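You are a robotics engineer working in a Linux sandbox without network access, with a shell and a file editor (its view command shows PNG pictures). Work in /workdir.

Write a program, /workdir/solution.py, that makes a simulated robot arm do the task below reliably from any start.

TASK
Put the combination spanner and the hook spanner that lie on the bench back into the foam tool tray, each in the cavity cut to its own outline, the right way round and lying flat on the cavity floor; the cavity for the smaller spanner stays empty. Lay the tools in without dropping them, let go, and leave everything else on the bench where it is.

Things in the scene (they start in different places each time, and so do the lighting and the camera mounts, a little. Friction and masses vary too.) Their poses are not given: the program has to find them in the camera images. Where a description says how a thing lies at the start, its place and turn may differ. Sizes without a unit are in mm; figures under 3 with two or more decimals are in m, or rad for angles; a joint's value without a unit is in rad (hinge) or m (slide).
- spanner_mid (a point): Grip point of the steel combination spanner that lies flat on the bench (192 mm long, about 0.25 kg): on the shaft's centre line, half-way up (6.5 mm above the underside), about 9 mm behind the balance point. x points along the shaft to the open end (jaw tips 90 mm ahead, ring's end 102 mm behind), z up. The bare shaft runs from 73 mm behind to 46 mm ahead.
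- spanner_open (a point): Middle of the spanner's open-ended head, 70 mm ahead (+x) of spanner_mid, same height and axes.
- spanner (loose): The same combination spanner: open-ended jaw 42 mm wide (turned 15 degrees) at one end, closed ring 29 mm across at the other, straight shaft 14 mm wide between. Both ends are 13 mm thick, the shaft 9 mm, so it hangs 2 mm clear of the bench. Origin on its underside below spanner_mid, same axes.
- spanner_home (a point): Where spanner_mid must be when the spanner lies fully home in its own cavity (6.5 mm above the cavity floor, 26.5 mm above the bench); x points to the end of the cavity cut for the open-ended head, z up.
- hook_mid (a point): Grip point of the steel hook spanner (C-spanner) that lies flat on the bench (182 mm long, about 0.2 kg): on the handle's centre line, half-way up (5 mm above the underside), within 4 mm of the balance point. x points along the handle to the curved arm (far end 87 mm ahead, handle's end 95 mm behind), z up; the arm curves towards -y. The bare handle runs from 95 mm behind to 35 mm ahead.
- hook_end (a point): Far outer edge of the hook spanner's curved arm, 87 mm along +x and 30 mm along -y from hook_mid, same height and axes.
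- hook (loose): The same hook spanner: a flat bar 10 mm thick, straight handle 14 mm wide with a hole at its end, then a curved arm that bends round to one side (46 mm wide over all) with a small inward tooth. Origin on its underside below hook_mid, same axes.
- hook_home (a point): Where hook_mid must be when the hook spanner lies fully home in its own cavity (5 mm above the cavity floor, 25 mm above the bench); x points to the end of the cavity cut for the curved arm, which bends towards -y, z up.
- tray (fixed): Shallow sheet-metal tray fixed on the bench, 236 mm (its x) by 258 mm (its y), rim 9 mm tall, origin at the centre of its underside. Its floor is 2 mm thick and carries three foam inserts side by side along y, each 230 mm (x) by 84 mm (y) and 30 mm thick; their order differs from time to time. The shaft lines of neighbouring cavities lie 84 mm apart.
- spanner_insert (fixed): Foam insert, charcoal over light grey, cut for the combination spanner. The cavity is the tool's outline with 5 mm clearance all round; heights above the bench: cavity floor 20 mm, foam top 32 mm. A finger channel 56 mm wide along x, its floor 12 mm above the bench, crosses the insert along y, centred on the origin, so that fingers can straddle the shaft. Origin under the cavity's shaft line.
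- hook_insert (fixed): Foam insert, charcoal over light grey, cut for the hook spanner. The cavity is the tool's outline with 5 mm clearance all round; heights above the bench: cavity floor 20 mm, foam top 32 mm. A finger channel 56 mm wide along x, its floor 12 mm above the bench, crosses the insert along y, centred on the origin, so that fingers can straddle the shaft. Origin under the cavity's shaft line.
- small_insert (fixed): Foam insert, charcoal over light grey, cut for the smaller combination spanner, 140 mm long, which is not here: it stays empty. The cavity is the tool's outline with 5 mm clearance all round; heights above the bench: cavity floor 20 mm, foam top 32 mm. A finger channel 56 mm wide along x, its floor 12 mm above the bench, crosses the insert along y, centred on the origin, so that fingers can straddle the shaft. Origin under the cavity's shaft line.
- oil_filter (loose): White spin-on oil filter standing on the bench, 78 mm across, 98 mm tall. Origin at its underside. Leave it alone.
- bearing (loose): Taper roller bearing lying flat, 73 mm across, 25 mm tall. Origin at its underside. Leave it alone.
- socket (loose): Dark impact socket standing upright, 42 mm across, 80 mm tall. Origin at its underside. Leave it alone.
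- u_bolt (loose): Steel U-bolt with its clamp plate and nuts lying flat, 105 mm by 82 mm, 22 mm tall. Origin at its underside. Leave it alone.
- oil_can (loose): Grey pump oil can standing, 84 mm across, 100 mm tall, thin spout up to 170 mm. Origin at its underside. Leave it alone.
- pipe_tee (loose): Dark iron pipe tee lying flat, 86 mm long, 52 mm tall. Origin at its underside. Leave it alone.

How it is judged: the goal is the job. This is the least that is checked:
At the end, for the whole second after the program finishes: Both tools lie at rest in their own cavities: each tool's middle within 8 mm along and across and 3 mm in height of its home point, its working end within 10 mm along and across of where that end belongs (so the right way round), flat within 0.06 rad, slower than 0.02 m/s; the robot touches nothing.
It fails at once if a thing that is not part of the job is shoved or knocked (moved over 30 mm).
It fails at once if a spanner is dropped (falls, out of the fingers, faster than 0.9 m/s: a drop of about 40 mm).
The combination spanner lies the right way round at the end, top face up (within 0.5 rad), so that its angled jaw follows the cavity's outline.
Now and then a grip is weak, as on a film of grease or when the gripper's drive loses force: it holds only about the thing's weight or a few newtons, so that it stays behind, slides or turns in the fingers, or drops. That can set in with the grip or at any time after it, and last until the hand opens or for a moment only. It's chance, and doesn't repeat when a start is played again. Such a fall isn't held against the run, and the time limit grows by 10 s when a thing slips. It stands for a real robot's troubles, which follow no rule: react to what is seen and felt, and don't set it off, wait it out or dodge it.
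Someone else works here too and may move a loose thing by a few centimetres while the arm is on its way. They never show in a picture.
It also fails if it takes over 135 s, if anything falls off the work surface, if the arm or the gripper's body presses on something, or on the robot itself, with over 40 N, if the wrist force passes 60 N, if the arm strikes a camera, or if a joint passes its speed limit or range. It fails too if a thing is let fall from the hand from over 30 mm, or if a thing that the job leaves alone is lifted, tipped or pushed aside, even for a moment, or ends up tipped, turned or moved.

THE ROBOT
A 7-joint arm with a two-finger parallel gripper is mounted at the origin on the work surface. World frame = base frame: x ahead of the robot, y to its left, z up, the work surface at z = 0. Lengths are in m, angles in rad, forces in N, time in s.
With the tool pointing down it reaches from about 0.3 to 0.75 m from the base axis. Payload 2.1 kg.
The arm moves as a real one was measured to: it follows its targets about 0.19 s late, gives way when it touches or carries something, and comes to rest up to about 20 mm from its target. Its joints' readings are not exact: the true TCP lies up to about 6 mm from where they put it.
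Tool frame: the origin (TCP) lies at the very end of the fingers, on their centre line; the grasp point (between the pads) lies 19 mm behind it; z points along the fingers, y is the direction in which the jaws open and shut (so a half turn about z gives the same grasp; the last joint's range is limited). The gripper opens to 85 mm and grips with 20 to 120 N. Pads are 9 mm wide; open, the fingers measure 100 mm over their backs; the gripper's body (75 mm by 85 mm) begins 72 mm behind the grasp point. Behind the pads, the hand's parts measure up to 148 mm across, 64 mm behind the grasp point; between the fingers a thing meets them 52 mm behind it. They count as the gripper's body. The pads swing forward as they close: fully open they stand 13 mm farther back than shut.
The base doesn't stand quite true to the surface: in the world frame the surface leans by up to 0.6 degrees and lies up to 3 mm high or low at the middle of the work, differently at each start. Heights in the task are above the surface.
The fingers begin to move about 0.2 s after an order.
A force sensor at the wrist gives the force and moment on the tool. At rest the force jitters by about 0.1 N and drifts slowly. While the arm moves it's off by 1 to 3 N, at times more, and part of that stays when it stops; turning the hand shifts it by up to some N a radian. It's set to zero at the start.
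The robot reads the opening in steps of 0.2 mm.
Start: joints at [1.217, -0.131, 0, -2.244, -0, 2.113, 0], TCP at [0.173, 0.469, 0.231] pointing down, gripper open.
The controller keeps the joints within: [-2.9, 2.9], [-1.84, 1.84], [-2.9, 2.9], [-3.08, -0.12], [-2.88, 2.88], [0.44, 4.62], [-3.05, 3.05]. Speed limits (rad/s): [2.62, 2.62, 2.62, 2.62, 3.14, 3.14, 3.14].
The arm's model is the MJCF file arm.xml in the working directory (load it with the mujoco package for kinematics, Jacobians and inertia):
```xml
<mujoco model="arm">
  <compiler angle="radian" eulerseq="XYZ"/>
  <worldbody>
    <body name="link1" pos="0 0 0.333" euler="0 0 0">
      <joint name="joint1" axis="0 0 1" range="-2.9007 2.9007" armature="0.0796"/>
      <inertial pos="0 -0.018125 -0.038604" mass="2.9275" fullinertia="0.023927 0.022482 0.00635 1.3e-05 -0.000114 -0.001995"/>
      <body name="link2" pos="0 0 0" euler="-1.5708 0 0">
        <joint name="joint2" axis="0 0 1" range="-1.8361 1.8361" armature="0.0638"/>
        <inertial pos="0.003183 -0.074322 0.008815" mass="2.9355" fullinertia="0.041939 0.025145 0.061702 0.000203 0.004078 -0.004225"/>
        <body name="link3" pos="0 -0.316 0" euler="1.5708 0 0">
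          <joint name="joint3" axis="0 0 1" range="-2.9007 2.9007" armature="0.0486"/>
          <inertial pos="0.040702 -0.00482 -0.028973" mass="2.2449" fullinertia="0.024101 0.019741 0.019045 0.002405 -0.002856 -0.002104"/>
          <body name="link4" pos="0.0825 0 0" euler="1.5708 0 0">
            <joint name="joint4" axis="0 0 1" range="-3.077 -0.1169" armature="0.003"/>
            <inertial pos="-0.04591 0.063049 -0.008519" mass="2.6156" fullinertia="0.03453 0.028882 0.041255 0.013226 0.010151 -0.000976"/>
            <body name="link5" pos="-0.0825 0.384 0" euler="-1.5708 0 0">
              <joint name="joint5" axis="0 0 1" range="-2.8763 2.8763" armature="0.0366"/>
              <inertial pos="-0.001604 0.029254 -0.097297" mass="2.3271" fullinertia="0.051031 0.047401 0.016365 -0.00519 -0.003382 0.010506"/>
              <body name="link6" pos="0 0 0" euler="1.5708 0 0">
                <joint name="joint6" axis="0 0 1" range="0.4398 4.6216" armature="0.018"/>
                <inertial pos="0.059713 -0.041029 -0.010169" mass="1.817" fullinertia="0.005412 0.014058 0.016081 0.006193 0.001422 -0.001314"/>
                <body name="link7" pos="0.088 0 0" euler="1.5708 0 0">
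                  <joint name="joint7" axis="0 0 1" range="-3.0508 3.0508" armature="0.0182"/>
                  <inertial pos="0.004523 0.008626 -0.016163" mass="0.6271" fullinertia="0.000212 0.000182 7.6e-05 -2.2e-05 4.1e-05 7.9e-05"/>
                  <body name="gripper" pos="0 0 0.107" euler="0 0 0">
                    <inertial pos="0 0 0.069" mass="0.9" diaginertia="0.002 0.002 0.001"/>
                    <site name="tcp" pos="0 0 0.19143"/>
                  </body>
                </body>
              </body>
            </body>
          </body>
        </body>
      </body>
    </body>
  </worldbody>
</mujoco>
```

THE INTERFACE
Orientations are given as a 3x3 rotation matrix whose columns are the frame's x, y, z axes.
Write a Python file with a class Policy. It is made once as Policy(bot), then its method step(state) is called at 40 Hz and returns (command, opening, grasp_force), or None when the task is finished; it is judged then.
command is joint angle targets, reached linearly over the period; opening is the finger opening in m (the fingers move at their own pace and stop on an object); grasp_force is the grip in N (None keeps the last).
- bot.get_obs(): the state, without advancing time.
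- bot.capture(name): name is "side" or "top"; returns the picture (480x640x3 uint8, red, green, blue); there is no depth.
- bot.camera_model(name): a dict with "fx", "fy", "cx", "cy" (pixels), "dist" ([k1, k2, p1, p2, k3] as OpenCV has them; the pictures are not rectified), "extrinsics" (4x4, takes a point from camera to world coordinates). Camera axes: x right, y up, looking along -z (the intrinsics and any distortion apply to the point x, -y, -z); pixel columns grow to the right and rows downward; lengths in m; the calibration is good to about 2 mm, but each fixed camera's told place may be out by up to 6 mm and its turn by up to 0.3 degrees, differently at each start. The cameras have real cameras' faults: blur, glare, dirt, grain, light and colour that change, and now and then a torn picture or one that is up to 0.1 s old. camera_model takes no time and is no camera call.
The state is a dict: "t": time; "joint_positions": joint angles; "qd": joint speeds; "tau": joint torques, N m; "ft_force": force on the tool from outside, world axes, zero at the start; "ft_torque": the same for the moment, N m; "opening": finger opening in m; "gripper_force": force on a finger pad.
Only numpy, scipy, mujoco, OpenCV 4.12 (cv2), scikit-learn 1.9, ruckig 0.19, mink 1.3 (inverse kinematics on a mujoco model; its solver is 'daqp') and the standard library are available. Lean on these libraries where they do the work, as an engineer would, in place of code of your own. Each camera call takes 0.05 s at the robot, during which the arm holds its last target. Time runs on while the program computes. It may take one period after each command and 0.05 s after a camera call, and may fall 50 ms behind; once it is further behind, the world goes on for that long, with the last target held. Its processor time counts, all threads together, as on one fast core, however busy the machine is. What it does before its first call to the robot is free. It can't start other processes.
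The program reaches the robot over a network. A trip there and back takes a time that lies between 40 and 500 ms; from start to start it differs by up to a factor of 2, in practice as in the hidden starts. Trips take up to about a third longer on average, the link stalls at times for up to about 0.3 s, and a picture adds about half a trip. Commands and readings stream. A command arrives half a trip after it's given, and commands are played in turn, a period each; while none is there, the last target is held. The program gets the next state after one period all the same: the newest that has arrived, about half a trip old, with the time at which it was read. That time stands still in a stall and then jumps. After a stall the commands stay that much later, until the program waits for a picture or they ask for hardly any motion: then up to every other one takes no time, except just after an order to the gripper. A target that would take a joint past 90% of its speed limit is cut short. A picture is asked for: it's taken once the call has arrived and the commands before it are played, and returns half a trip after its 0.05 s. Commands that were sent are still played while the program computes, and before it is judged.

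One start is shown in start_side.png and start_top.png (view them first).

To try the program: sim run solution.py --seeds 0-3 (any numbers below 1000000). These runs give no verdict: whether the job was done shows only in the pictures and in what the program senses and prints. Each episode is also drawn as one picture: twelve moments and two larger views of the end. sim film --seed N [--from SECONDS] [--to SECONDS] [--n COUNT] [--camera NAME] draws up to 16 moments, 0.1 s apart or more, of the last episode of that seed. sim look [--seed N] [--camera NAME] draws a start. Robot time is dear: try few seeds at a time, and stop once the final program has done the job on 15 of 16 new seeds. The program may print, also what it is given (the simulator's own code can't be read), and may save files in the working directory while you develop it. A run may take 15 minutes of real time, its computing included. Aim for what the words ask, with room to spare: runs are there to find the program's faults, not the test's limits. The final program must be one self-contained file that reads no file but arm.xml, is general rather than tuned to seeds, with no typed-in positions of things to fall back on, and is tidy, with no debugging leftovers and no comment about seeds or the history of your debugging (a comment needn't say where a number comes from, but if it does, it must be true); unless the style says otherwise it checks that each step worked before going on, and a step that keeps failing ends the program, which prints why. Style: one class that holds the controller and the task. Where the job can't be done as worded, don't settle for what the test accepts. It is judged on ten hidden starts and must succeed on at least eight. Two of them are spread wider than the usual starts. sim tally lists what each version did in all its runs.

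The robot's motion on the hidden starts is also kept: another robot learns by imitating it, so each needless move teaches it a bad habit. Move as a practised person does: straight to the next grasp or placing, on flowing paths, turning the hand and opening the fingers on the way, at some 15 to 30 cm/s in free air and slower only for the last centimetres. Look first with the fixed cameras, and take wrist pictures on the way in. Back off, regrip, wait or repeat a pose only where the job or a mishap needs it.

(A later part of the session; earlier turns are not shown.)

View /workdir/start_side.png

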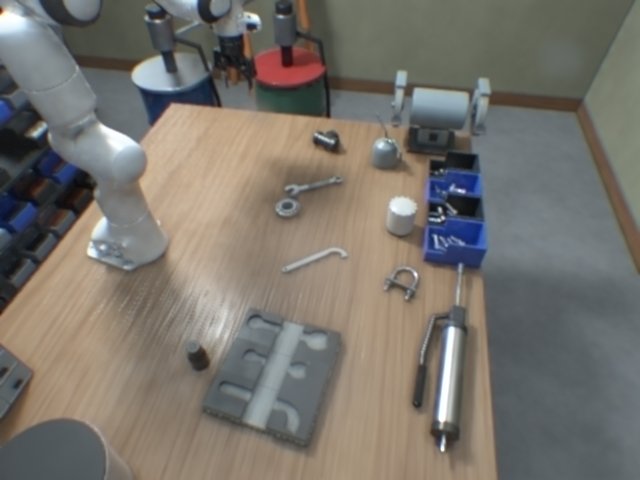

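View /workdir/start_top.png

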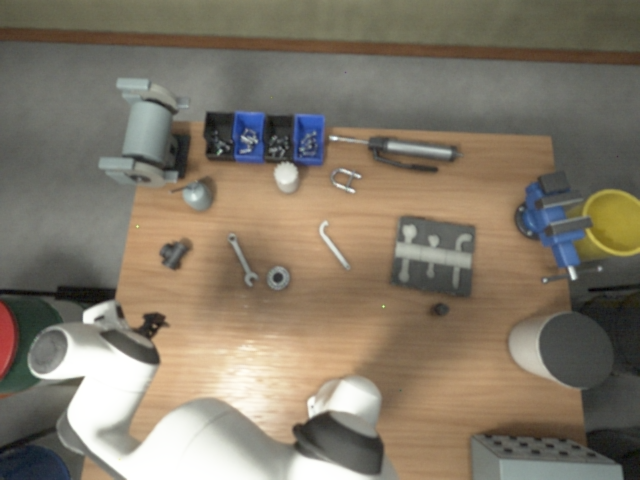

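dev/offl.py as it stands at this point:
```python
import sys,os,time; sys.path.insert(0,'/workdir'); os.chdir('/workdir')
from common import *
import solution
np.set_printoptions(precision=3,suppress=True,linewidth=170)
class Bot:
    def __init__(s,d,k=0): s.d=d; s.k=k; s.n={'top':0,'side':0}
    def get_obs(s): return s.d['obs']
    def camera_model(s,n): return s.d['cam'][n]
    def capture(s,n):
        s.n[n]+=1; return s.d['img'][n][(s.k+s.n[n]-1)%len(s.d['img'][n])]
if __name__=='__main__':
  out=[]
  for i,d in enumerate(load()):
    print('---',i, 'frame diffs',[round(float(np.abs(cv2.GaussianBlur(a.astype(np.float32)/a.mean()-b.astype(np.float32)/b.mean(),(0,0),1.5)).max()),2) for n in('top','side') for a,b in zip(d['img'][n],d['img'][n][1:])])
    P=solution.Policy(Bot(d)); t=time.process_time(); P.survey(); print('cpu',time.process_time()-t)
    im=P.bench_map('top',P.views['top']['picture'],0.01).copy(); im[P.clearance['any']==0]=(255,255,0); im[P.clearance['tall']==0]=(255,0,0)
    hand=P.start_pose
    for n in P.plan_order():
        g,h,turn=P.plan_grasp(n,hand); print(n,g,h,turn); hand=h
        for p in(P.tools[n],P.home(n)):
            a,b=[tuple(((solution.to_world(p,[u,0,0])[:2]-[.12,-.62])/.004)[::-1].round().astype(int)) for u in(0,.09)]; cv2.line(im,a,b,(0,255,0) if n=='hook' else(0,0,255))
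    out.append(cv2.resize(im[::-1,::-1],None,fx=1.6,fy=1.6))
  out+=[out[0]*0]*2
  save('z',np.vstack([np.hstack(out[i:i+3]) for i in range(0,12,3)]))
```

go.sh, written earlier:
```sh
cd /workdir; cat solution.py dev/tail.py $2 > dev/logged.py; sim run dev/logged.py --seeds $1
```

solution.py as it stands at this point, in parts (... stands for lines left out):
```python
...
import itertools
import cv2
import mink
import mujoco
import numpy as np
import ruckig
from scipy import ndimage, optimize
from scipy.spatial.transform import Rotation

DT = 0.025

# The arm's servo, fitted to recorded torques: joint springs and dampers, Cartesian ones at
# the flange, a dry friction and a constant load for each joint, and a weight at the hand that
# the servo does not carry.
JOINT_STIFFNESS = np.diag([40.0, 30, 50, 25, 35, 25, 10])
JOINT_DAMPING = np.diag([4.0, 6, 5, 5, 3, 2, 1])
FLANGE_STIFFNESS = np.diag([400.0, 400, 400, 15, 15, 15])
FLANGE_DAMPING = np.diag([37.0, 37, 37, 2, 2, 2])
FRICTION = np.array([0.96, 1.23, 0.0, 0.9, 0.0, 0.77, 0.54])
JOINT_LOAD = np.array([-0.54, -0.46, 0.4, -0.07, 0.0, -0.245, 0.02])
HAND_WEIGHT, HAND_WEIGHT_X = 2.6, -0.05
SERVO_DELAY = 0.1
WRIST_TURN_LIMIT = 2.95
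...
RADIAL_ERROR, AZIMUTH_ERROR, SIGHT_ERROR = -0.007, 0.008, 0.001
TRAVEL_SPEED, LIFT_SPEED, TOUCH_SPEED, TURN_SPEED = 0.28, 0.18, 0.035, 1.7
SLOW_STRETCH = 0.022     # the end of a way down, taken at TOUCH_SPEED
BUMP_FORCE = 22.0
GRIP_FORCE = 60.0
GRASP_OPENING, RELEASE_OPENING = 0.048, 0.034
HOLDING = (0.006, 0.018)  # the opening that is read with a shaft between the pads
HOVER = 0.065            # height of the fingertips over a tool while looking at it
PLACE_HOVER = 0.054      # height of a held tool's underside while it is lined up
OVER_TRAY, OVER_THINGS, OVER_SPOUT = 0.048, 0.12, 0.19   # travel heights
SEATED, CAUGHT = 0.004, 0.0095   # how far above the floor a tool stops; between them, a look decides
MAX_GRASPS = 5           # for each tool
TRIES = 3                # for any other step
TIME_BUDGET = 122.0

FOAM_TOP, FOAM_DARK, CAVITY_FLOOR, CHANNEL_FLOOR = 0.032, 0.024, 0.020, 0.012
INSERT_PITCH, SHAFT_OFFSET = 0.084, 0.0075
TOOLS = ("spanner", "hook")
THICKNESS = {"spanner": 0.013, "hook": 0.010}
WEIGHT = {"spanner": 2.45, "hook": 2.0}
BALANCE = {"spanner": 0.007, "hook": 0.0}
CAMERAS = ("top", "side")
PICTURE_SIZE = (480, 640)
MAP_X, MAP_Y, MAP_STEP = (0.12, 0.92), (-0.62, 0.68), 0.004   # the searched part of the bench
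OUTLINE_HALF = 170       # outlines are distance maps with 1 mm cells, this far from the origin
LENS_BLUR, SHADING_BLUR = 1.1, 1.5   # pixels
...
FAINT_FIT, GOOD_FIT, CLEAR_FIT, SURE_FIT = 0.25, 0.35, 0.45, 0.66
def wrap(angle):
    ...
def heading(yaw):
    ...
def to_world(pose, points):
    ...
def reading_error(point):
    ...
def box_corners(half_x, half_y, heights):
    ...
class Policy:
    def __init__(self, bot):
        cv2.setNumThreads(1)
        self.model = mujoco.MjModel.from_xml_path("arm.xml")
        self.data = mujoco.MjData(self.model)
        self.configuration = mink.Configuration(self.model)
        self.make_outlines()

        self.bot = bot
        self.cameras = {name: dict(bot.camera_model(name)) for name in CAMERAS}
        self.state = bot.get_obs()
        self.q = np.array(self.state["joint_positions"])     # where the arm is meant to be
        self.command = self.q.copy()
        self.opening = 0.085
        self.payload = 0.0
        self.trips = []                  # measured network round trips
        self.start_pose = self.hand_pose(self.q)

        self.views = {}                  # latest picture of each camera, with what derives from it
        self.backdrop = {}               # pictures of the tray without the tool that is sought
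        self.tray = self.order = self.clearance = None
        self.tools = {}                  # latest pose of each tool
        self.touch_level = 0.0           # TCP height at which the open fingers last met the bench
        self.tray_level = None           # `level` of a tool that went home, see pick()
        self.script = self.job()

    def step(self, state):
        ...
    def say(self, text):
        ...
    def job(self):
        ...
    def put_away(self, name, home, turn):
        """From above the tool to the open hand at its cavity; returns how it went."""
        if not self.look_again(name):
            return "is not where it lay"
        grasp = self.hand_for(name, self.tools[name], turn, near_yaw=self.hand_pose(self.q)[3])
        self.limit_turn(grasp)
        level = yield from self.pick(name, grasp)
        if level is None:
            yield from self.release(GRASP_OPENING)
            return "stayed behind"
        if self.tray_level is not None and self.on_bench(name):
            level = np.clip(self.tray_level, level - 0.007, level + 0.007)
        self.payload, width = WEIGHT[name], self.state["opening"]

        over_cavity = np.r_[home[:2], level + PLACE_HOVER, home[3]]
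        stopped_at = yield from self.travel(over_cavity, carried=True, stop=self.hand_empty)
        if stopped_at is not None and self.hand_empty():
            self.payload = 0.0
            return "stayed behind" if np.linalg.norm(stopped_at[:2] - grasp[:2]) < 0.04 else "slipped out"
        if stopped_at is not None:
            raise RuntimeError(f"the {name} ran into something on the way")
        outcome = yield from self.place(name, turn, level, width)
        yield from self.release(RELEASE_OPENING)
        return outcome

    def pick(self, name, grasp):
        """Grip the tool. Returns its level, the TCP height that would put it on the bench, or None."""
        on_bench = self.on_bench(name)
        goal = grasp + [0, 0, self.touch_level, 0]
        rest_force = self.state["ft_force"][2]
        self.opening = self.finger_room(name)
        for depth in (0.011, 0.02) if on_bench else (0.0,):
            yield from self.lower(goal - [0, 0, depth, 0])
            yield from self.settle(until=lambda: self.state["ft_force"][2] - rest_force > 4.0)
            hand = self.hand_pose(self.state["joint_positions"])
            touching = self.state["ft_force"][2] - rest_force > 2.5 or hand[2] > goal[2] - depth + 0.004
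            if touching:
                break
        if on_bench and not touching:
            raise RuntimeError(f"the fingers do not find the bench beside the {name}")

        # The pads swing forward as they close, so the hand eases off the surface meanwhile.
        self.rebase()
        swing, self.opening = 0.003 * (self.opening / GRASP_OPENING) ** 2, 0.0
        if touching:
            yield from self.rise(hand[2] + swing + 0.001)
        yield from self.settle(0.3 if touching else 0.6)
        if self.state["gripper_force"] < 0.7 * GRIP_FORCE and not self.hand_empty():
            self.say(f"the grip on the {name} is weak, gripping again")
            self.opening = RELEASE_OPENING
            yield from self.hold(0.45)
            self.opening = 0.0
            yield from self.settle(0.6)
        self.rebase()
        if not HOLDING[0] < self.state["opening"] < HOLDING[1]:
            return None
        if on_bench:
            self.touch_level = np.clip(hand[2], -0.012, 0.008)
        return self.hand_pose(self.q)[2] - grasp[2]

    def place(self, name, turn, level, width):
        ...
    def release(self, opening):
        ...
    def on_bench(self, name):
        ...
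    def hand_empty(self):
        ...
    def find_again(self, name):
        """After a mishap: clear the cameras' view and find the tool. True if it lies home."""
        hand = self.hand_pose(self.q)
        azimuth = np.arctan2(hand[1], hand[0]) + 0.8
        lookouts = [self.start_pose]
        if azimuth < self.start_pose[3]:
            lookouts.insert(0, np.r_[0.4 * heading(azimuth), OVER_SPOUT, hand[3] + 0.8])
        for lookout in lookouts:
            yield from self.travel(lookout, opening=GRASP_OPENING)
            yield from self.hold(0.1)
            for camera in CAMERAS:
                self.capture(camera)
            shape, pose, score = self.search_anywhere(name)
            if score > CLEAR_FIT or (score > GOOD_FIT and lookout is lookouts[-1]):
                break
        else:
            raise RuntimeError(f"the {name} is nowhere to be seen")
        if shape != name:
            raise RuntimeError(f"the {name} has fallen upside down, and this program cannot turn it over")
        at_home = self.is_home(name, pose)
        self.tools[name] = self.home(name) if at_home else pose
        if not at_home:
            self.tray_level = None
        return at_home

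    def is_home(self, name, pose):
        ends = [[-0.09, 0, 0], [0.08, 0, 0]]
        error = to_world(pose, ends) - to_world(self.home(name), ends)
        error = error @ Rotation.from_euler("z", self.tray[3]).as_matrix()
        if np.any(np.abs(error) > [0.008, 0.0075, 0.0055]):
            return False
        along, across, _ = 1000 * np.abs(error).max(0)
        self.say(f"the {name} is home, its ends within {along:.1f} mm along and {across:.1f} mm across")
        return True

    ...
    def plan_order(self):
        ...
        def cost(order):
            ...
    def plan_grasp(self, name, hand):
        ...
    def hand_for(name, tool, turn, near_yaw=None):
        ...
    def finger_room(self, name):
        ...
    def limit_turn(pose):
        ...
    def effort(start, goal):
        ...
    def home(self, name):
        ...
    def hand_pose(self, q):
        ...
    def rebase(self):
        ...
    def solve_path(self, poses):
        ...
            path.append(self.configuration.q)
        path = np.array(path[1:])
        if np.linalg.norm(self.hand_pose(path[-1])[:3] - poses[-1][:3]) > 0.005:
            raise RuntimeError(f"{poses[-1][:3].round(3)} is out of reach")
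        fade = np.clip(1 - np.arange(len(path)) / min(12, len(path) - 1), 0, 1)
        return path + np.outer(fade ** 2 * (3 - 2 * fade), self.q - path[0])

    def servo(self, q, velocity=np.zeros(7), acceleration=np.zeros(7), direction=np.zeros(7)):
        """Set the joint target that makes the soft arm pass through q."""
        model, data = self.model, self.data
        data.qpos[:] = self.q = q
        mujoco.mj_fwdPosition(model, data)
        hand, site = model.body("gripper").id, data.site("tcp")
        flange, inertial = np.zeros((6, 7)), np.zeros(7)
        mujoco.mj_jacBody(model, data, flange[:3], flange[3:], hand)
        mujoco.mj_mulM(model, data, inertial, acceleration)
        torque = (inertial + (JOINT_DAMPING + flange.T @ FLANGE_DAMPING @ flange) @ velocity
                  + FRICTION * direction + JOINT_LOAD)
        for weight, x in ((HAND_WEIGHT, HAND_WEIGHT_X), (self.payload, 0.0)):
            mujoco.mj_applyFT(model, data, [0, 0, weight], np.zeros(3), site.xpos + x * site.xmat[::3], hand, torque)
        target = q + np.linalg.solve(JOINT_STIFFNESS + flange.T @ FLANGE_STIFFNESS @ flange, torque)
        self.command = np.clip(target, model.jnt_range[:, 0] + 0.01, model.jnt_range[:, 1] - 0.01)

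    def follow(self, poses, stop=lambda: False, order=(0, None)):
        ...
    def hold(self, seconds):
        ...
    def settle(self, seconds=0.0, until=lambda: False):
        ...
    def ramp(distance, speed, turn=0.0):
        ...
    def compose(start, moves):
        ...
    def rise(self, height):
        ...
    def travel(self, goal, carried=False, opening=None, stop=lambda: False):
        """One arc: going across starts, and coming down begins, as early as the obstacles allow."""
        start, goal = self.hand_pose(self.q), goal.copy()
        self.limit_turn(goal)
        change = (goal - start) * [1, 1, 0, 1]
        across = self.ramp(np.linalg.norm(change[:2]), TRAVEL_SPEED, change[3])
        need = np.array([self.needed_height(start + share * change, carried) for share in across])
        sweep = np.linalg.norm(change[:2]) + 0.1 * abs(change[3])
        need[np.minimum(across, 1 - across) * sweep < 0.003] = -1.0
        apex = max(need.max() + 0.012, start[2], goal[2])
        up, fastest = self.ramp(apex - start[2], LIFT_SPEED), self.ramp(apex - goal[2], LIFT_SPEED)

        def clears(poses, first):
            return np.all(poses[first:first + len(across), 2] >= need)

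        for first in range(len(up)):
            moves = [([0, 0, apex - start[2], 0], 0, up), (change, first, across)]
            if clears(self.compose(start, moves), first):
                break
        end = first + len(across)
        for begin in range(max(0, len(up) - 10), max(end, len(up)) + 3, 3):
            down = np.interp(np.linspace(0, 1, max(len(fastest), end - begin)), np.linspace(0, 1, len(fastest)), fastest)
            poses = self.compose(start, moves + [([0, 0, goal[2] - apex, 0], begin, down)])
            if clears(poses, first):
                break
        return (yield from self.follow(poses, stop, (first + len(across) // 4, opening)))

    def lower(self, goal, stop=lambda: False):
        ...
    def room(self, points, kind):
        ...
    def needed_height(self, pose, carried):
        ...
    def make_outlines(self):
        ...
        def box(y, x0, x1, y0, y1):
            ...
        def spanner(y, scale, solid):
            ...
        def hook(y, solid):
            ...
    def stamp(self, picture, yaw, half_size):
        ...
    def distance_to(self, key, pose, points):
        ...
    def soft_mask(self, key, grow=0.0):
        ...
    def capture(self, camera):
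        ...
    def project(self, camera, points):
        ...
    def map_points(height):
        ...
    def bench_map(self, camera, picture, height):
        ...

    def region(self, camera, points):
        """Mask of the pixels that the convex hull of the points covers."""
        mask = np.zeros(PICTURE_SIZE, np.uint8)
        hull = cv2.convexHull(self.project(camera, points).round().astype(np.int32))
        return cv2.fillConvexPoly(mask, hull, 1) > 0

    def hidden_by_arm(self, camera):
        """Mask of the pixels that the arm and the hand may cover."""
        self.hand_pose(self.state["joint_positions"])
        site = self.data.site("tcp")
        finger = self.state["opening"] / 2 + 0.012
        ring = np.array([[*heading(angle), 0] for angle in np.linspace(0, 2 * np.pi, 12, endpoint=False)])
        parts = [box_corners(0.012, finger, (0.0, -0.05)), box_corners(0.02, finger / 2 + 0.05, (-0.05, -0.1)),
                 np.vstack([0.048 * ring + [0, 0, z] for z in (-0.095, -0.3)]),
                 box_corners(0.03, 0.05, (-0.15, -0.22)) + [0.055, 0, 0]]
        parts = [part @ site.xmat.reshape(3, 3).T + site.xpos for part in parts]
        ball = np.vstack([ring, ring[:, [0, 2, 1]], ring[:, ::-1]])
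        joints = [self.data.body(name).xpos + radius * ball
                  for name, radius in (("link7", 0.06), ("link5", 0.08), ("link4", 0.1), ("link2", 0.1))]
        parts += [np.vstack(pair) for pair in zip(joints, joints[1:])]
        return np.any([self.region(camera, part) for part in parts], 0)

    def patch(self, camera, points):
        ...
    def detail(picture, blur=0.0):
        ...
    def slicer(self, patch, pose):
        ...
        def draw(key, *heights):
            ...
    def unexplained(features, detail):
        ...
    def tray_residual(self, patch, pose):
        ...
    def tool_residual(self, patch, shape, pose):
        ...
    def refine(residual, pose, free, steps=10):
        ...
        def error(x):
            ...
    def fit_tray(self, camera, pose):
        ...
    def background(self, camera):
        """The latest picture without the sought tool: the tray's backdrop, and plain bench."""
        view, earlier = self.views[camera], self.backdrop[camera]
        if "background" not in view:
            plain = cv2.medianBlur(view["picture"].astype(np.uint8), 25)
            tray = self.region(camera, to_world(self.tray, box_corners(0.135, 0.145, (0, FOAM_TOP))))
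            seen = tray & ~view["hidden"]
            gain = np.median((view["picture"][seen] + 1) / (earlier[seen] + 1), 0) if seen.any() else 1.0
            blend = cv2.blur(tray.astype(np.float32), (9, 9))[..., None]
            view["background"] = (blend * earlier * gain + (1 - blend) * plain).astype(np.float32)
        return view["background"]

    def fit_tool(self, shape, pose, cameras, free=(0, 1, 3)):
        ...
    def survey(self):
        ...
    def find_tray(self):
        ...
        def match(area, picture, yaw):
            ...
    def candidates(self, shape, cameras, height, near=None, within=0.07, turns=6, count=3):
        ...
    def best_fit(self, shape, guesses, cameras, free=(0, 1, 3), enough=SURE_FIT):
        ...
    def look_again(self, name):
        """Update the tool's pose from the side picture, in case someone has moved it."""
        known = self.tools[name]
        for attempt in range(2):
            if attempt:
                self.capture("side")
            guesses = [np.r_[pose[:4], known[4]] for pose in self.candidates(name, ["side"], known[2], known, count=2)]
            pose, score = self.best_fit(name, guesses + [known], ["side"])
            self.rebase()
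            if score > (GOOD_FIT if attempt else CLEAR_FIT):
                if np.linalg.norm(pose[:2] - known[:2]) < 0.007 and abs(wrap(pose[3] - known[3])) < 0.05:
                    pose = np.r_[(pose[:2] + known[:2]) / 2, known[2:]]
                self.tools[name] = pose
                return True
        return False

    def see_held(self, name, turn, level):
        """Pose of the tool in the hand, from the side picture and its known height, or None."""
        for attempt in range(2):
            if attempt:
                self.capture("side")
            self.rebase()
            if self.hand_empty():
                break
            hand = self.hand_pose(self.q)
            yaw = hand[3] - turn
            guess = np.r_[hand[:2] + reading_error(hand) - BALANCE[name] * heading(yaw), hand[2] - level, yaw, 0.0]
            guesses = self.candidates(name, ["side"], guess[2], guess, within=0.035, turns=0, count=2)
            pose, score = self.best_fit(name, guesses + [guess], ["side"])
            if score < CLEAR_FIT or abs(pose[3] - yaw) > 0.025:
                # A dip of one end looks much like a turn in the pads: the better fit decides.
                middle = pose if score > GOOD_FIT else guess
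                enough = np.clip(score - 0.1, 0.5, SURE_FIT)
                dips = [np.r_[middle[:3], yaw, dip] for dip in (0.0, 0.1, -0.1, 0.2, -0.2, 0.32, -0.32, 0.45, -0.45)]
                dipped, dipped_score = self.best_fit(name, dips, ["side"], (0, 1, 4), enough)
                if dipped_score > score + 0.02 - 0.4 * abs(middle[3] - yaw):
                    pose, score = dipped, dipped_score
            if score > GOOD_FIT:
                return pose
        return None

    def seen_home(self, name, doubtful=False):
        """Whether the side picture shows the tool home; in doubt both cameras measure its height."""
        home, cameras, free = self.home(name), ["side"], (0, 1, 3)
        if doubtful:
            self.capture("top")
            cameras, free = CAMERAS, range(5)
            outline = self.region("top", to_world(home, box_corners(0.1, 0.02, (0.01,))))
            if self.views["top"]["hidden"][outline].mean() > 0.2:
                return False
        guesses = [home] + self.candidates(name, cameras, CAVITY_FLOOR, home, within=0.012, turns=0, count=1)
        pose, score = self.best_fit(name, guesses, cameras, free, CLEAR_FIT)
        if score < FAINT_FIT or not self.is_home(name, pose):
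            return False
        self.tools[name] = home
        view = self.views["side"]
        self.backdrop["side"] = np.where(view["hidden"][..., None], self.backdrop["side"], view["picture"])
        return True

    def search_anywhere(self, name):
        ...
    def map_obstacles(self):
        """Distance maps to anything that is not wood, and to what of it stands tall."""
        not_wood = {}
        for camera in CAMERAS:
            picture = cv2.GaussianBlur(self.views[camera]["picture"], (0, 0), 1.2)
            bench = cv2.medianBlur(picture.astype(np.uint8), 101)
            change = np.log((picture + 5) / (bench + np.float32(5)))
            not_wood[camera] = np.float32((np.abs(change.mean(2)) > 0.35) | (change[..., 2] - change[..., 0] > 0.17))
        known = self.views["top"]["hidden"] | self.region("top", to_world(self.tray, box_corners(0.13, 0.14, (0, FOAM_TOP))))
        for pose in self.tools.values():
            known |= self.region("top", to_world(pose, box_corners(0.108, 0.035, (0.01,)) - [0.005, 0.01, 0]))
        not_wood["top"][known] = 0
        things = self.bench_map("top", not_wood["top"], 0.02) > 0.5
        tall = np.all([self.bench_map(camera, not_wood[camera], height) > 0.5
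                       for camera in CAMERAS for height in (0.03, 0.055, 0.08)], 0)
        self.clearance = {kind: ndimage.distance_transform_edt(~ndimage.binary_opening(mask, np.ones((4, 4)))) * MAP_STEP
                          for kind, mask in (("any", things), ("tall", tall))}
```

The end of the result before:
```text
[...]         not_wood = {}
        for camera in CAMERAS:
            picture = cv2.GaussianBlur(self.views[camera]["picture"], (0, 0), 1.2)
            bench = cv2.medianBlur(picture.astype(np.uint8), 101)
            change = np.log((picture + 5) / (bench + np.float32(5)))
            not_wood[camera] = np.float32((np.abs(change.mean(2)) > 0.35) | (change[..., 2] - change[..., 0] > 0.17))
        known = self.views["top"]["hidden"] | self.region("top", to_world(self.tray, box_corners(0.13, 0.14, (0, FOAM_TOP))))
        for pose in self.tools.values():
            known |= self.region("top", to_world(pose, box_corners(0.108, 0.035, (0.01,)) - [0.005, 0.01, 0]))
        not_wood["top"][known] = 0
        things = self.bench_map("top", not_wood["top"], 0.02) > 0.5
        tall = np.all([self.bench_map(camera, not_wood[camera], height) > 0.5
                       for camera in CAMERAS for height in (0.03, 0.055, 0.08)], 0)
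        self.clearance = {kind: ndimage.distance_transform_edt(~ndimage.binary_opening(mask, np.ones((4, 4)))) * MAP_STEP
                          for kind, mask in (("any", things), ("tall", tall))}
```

```bash
cd /workdir; python - <<'E'
s=open('solution.py').read()
def rep(a,b):
    global s
    assert s.count(a)==1,(a,s.count(a)); s=s.replace(a,b)
rep('''            tray = self.region(camera, to_world(self.tray, box_corners(0.135, 0.145, (0, FOAM_TOP))))
            seen''','''            tray = self.tray_region(camera)
            seen''')
rep('''self.region("top", to_world(self.tray, box_corners(0.13, 0.14, (0, FOAM_TOP))))''','self.tray_region("top")')
rep('''    def hidden_by_arm(''','''    def tray_region(self, camera):
        return self.region(camera, to_world(self.tray, box_corners(0.13, 0.14, (0, FOAM_TOP))))

    def hidden_by_arm(''')
rep('''            down = np.interp(np.linspace(0, 1, max(len(fastest), end - begin)), np.linspace(0, 1, len(fastest)), fastest)
''','''            stretched = np.linspace(0, len(fastest) - 1, max(len(fastest), end - begin))
            down = np.interp(stretched, np.arange(len(fastest)), fastest)
''')
rep('''        self.clearance = {kind: ndimage.distance_transform_edt(~ndimage.binary_opening(mask, np.ones((4, 4)))) * MAP_STEP
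                          for kind, mask in (("any", things), ("tall", tall))}''','''        for kind, mask in (("any", things), ("tall", tall)):
            solid = ndimage.binary_opening(mask, np.ones((4, 4)))
            self.clearance[kind] = MAP_STEP * ndimage.distance_transform_edt(~solid)''')
rep('''        self.tray = self.order = self.clearance = None
''','''        self.tray = self.order = None    # the tray's pose, and its inserts from -y to +y
        self.clearance = {}              # distance maps to obstacles
''')
rep('''gripping again")
            self.opening = RELEASE_OPENING''','''gripping again")
            self.opening = min(RELEASE_OPENING, self.finger_room(name))''')
rep('yield from self.release(GRASP_OPENING)','yield from self.release(self.finger_room(name))')
rep('''    def servo(self, q, velocity=np.zeros(7), acceleration=np.zeros(7), direction=np.zeros(7)):''','''    def servo(self, q, velocity=STILL, acceleration=STILL, direction=STILL):''')
rep('DT = 0.025\n','DT = 0.025\nSTILL = np.zeros(7)\n')
rep('''        data.qpos[:] = self.q = q
''','''        self.q = q
        data.qpos[:] = q
''')
rep('''        for attempt in range(2):
            if attempt:
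                self.capture("side")
            guesses = [np.r_''','''        for attempt in range(2):
            if attempt:
                self.capture("side")
            guesses = [np.r_''')
rep('''        at_home = self.is_home(name, pose)''','''        at_home = self.check_home(name, pose)''')
rep('''    def is_home(self, name, pose):
''','''    def check_home(self, name, pose):
        """Whether both ends of a tool at pose are in place; says so if they are."""
''')
rep('not self.is_home(name, pose)','not self.check_home(name, pose)')
open('solution.py','w').write(s)
E
cat > dev/dip.py <<'E'
_L=Policy
class Policy(_L):
    tilt=0.; want=0.; n=0
    def travel(s,goal,carried=False,**kw):
        s.want=0.
        if not carried and goal[2]<.08 and s.n<2: s.want=(.2,-.36)[s.n]; s.n+=1; print('INJECT',s.want)
        return (yield from super().travel(goal,carried=carried,**kw))
    def solve_path(s,poses):
        o=mink.SO3; tl=iter(np.r_[s.tilt,s.tilt+(s.want-s.tilt)*np.clip(np.linspace(-.4,2,len(poses)),0,1),s.want]); s.tilt=s.want
        se=mink.SE3.from_rotation_and_translation; ft=mink.FrameTask.set_target
        mink.FrameTask.set_target=lambda self,T: ft(self,se(T.rotation()@o.from_y_radians(next(tl)),T.translation()))
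        try: return super().solve_path(poses)
        finally: mink.FrameTask.set_target=ft
    def see_held(s,*a):
        p=super().see_held(*a); print('held',p,[round(float(f[3][1]),2) for f in s._fits[-8:]]); return p
E
sh dev/go.sh 18-19 dev/dip.py
```

```text
seed 18: ran (17.69 s, 1.52 s of it while the program computed)
  peaks (forces smoothed over 0.04 s; joint_speed as a share of its limit): {'wrist_N': 12.75, 'joint_speed': 0.45}; upsets: ['spanner was moved 35 mm at 11.1 s']
  printed:
    INJECT 0.2
    held [ 0.48 -0.16  0.05 -6.21 -0.17] [0.74, 0.75, 0.64, 0.29, 0.62, 0.44, 0.44, 0.77]
    INJECT -0.36
    15.9 s: stopped, because [ 0.61 -0.01  0.07] is out of reach
    /workdir/data/r_1799224688638.pkl
seed 19: ran (16.77 s, 1.72 s of it while the program computed)
  peaks (forces smoothed over 0.04 s; joint_speed as a share of its limit): {'wrist_N': 13.48, 'joint_speed': 0.35}
  printed:
    INJECT 0.2
    held [ 0.61 -0.37  0.05 -6.48  0.  ] [0.76, 0.87, 0.8, 0.66]
    INJECT -0.36
    15.1 s: stopped, because [0.63 0.04 0.07] is out of reach
    /workdir/data/r_1799224688607.pkl
seed 18 drawn, picture: /workdir/pics/film_28_18.png
seed 19 drawn, picture: /workdir/pics/film_28_19.png
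2 run
```

```bash
cd /workdir; cat >> dev/dip.py <<'E'
_PT=mink.PostureTask
mink.PostureTask=lambda m,cost:_PT(m,cost=[0,0,30,0,0,0,0])
FRICTION[4]=.7
E
sed -i 's/(.2,-.36)/(-.36,.3)/' dev/dip.py; sh dev/go.sh 18-19 dev/dip.py
```

```text
seed 18: ran (3.94 s, 1.07 s of it while the program computed)
  peaks (forces smoothed over 0.04 s; joint_speed as a share of its limit): {'wrist_N': 0.05, 'joint_speed': 0.0}
  printed:
    INJECT -0.36
    1.3 s: stopped, because [0.62 0.33 0.07] is out of reach
    /workdir/data/r_1799224708644.pkl
seed 19: ran (24.98 s, 1.87 s of it while the program computed)
  peaks (forces smoothed over 0.04 s; joint_speed as a share of its limit): {'wrist_N': 23.65, 'joint_speed': 0.7}
  printed:
    INJECT -0.36
    held [ 0.6  -0.36  0.06 -6.5   0.38] [0.76, 0.87, 0.77, 0.74, 0.4, 0.72]
    INJECT 0.3
    17.9 s: the spanner is home, its ends within 4.1 mm along and 2.1 mm across
    23.3 s: stopped, because the hook ran into something on the way
    /workdir/data/r_1799224747351.pkl
seed 19 drawn, picture: /workdir/pics/film_30_19.png
2 run
```

```bash
cd /workdir; sim film --seed 19 --from 21.5 --to 24.5 --n 8; cd dev; python show.py 747351
```

View /workdir/pics/tr0.png

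```text
picture: /workdir/pics/part_1_19.png
```

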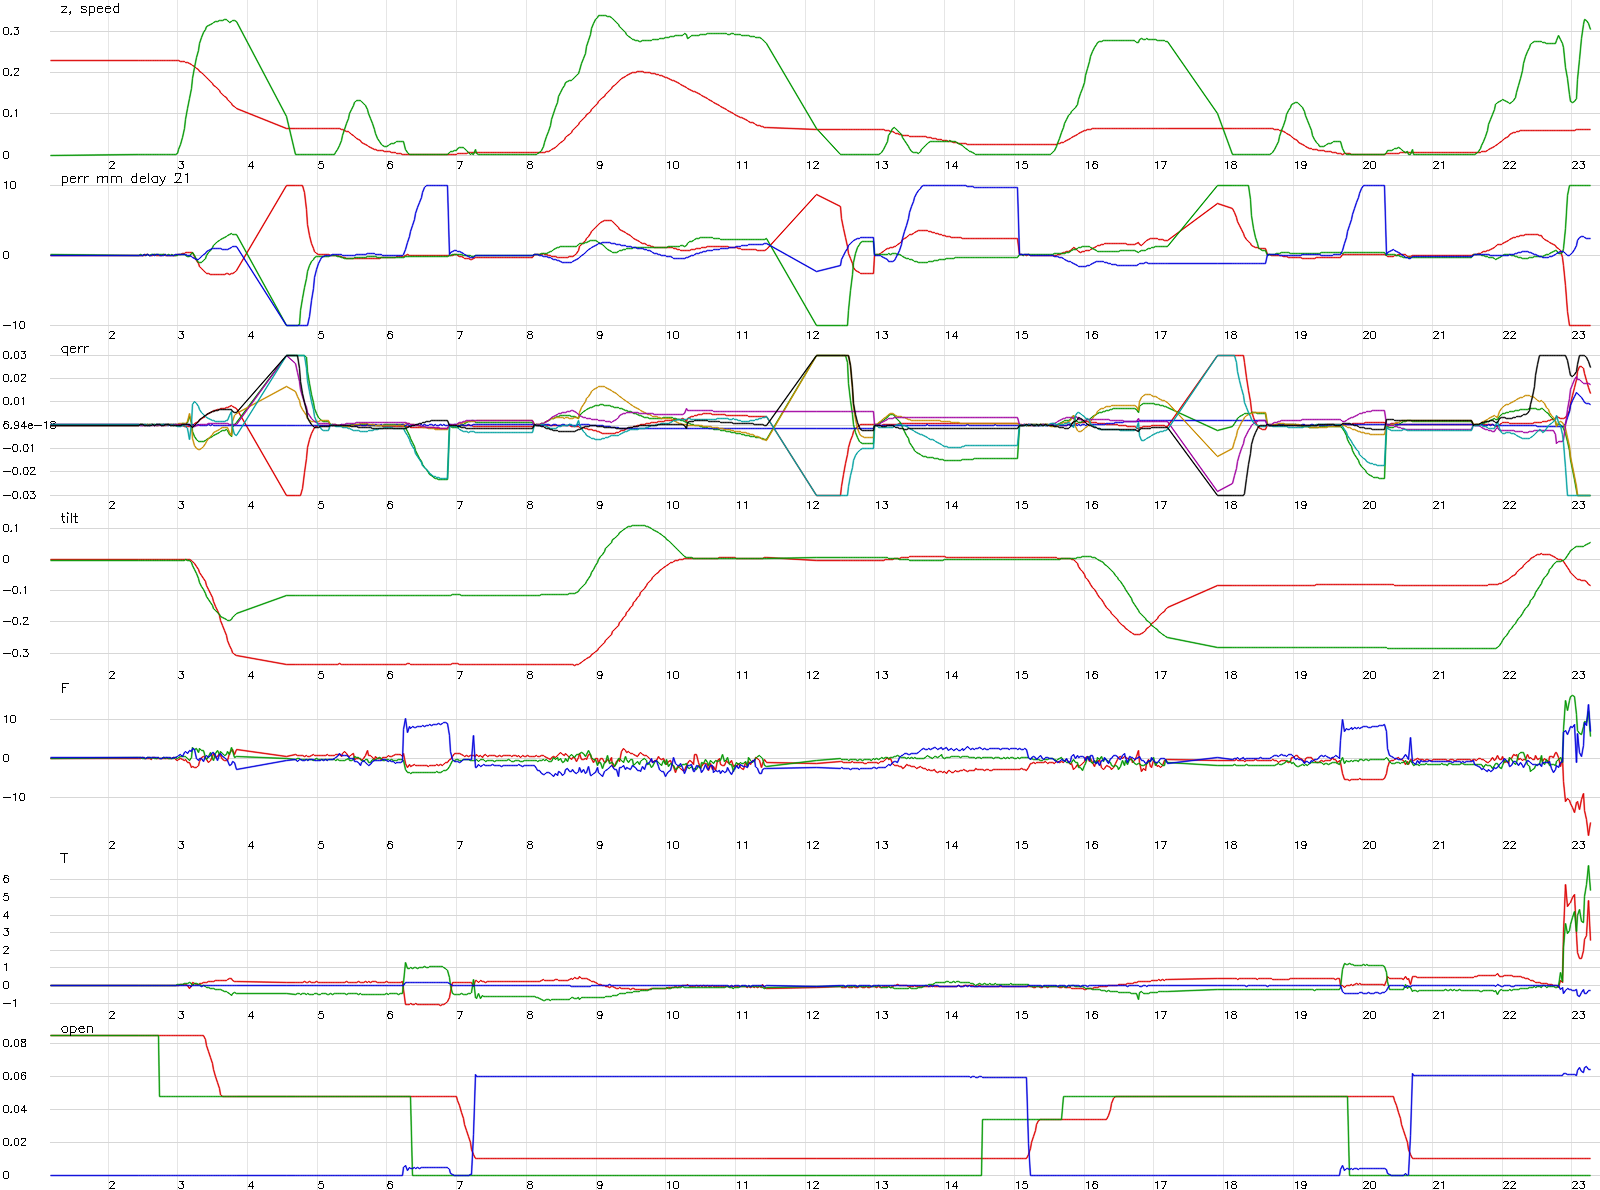

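```bash
cd /workdir; python - <<'E'
s=open('solution.py').read()
def cut(a,b,new):
    global s
    i=s.index(a); j=s.index(b,i) if b else len(s); s=s[:i]+new+s[j:]
def rep(a,b):
    global s
    assert s.count(a)==1,(a,s.count(a)); s=s.replace(a,b)
cut('        stopped_at = yield from self.travel(over','        outcome = yield from self.place','''        for _ in range(2):
            stopped_at = yield from self.travel(over_cavity, carried=True, stop=self.hand_empty)
            if stopped_at is None:
                break
            if self.hand_empty():
                self.payload = 0.0
                return "stayed behind" if np.linalg.norm(stopped_at[:2] - grasp[:2]) < 0.04 else "slipped out"
            self.say(f"the {name} snagged on the way, lifting it clear")
            yield from self.settle()
            self.rebase()
            yield from self.rise(max(OVER_THINGS, stopped_at[2] + 0.03))
        else:
            raise RuntimeError(f"the {name} keeps running into something on the way")
''')
rep('''        need[np.minimum(across, 1 - across) * sweep < 0.003] = -1.0
''','''        from_ends = np.minimum(across, 1 - across) * sweep
        if carried:
            need = np.maximum(need, OVER_TRAY + np.minimum(DIP_ROOM, 0.5 * from_ends))
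        need[from_ends < 0.003] = -1.0
''')
rep('SEATED, CAUGHT =','DIP_ROOM = 0.027         # added in carrying, for the low end of a tool that has turned in the pads\nSEATED, CAUGHT =')
open('solution.py','w').write(s)
E
sh dev/go.sh 19-19 dev/dip.py; cd dev; cat > reach.py <<'E'
from offl import *
P=solution.Policy(Bot(load()[0])); P.survey()
for g in([.72,.25,.07,0],[.7,-.35,.06,3.],[.3,.1,.07,-2.5],[.3,-.1,.02,2.5]):
  for z in(g[2],.2):
    a=P.hand_pose(P.q); d=np.array(g)-a; d[2]=z-a[2]; d[3]=np.clip(g[3],-2.5,2.4)-a[3]; t=time.process_time()
    Q=P.solve_path(P.compose(a,[(d,0,P.ramp(np.linalg.norm(d[:2]),.28,d[3]))])); print(g,z,np.abs(np.diff(Q,axis=0)).max(0)*40,Q[-1],round(time.process_time()-t,3))
E
python reach.py
```

```text
seed 19: ran (31.29 s, 2.02 s of it while the program computed)
  peaks (forces smoothed over 0.04 s; joint_speed as a share of its limit): {'wrist_N': 10.1, 'joint_speed': 0.7}
  printed:
    INJECT -0.36
    held [ 0.6  -0.37  0.06 -6.5   0.39] [0.76, 0.87, 0.77, 0.72, 0.21, 0.69]
    INJECT 0.3
    17.8 s: the spanner is home, its ends within 4.1 mm along and 2.1 mm across
    20.9 s: the grip on the hook is weak, gripping again
    held [ 0.62 -0.29  0.05 -0.26  0.  ] [0.21, 0.69, 0.54, 0.88, 0.53, 0.24, 0.53, 0.53]
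    29.7 s: the hook is home, its ends within 1.9 mm along and 6.1 mm across
    29.7 s: both tools lie in their cavities
    /workdir/data/r_1799224831049.pkl
seed 19 drawn, picture: /workdir/pics/film_31_19.png
1 run
[0.72, 0.25, 0.07, 0] 0.07 [0.549 0.774 0.    1.145 0.    0.377 0.302] [ 0.334  0.875  0.    -1.175  0.     2.05   0.334] 0.042
[0.72, 0.25, 0.07, 0] 0.2 [0.549 0.807 0.    1.291 0.    0.488 0.302] [ 0.334  0.783  0.    -1.     0.     1.783  0.334] 0.008
[0.7, -0.35, 0.06, 3.0] 0.06 [0.702 0.921 0.    1.507 0.    0.589 1.042] [-0.464  0.993  0.    -0.99   0.     1.983 -2.864] 0.012
[0.7, -0.35, 0.06, 3.0] 0.2 [0.702 1.076 0.    1.806 0.    0.735 1.042] [-0.464  0.948  0.    -0.711  0.     1.659 -2.864] 0.012
[0.3, 0.1, 0.07, -2.5] 0.07 [0.552 0.304 0.    0.517 0.    0.287 1.432] [ 0.322 -0.371  0.    -2.98   0.     2.609  2.822] 0.008
[0.3, 0.1, 0.07, -2.5] 0.2 [0.552 0.38  0.    0.429 0.    0.056 1.432] [ 0.322 -0.709  0.    -2.824  0.     2.115  2.822] 0.008
[0.3, -0.1, 0.02, 2.5] 0.02 [1.025 0.822 0.    0.821 0.    0.579 1.589] [-0.322 -0.16   0.    -2.987  0.     2.827 -2.722] 0.008
[0.3, -0.1, 0.02, 2.5] 0.2 [1.025 0.668 0.    0.691 0.    0.25  1.589] [-0.322 -0.709  0.    -2.824  0.     2.115 -2.722] 0.008
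```

```bash
cd /workdir; sim run solution.py --seeds 100-103; sim run solution.py --seeds 104-107
cat > dev/mont.py <<'E'
import cv2,glob,sys,numpy as np,os
T=[]
for s in range(int(sys.argv[1]),int(sys.argv[2])+1):
    f=cv2.imread(max(glob.glob('/workdir/pics/film_*_%d.png'%s),key=os.path.getmtime))
    a=cv2.resize(f[675+130:675+430,600+130:600+450],None,fx=1.65,fy=1.65,interpolation=cv2.INTER_CUBIC); cv2.putText(a,str(s),(5,20),0,.7,(0,255,255),2); T.append(a)
T+=[T[0]*0]*(-len(T)%3); cv2.imwrite('/workdir/pics/z.png',np.vstack([np.hstack(T[i:i+3]) for i in range(0,len(T),3)]))
E
python dev/mont.py 100 107
```

View /workdir/pics/z.png

```text
seed 100: ran (34.18 s, 1.77 s of it while the program computed)
  peaks (forces smoothed over 0.04 s; joint_speed as a share of its limit): {'wrist_N': 10.43, 'joint_speed': 0.21}
  printed:
    16.5 s: the hook is home, its ends within 0.9 mm along and 0.5 mm across
    20.8 s: the spanner stayed behind
    32.6 s: the spanner is home, its ends within 0.4 mm along and 0.6 mm across
    32.6 s: both tools lie in their cavities
seed 101: ran (29.15 s, 2.0 s of it while the program computed)
  peaks (forces smoothed over 0.04 s; joint_speed as a share of its limit): {'wrist_N': 14.94, 'joint_speed': 0.55}
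  printed:
    17.4 s: the spanner is home, its ends within 0.0 mm along and 0.8 mm across
    27.6 s: the hook is home, its ends within 1.7 mm along and 2.9 mm across
    27.6 s: both tools lie in their cavities
seed 102: ran (6.72 s, 2.65 s of it while the program computed)
  peaks (forces smoothed over 0.04 s; joint_speed as a share of its limit): {'wrist_N': 0.03, 'joint_speed': 0.0}
  printed:
    4.4 s: stopped, because the spanner cannot be made out in the pictures
seed 103: ran (33.19 s, 1.94 s of it while the program computed)
  peaks (forces smoothed over 0.04 s; joint_speed as a share of its limit): {'wrist_N': 11.07, 'joint_speed': 0.46}; upsets: ['spanner was moved 18 mm at 5.1 s']
  printed:
    20.5 s: the hook is home, its ends within 0.1 mm along and 1.6 mm across
    31.6 s: the spanner is home, its ends within 1.2 mm along and 0.7 mm across
    31.6 s: both tools lie in their cavities
seed 100 drawn, picture: /workdir/pics/film_35_100.png
seed 101 drawn, picture: /workdir/pics/film_35_101.png
seed 103 drawn, picture: /workdir/pics/film_35_103.png
4 run
seed 104: ran (36.51 s, 1.82 s of it while the program computed)
  peaks (forces smoothed over 0.04 s; joint_speed as a share of its limit): {'wrist_N': 9.73, 'joint_speed': 0.46}
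  printed:
    17.9 s: the hook is home, its ends within 0.3 mm along and 0.9 mm across
    22.5 s: the spanner stayed behind
    34.9 s: the spanner is home, its ends within 1.2 mm along and 2.3 mm across
    34.9 s: both tools lie in their cavities
seed 105: ran (30.03 s, 1.67 s of it while the program computed)
  peaks (forces smoothed over 0.04 s; joint_speed as a share of its limit): {'wrist_N': 10.58, 'joint_speed': 0.69}; upsets: ['spanner was moved 29 mm at 4.8 s']
  printed:
    17.8 s: the spanner is home, its ends within 3.1 mm along and 1.4 mm across
    28.4 s: the hook is home, its ends within 2.0 mm along and 0.3 mm across
    28.4 s: both tools lie in their cavities
seed 106: ran (29.65 s, 1.64 s of it while the program computed)
  peaks (forces smoothed over 0.04 s; joint_speed as a share of its limit): {'wrist_N': 9.33, 'joint_speed': 0.67}
  printed:
    17.1 s: the spanner is home, its ends within 1.3 mm along and 0.7 mm across
    28.0 s: the hook is home, its ends within 0.2 mm along and 0.6 mm across
    28.0 s: both tools lie in their cavities
seed 107: ran (30.26 s, 1.68 s of it while the program computed)
  peaks (forces smoothed over 0.04 s; joint_speed as a share of its limit): {'wrist_N': 10.19, 'joint_speed': 0.45}
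  printed:
    17.7 s: the spanner is home, its ends within 0.5 mm along and 0.8 mm across
    28.7 s: the hook is home, its ends within 1.3 mm along and 1.3 mm across
    28.7 s: both tools lie in their cavities
seed 104 drawn, picture: /workdir/pics/film_39_104.png
seed 105 drawn, picture: /workdir/pics/film_39_105.png
seed 106 drawn, picture: /workdir/pics/film_39_106.png
seed 107 drawn, picture: /workdir/pics/film_39_107.png
4 run
Traceback (most recent call last):
  File "/workdir/dev/mont.py", line 4, in <module>
    f=cv2.imread(max(glob.glob('/workdir/pics/film_*_%d.png'%s),key=os.path.getmtime))
                 ~~~^^^^^^^^^^^^^^^^^^^^^^^^^^^^^^^^^^^^^^^^^^^^^^^^^^^^^^^^^^^^^^^^^
ValueError: max() iterable argument is empty
```

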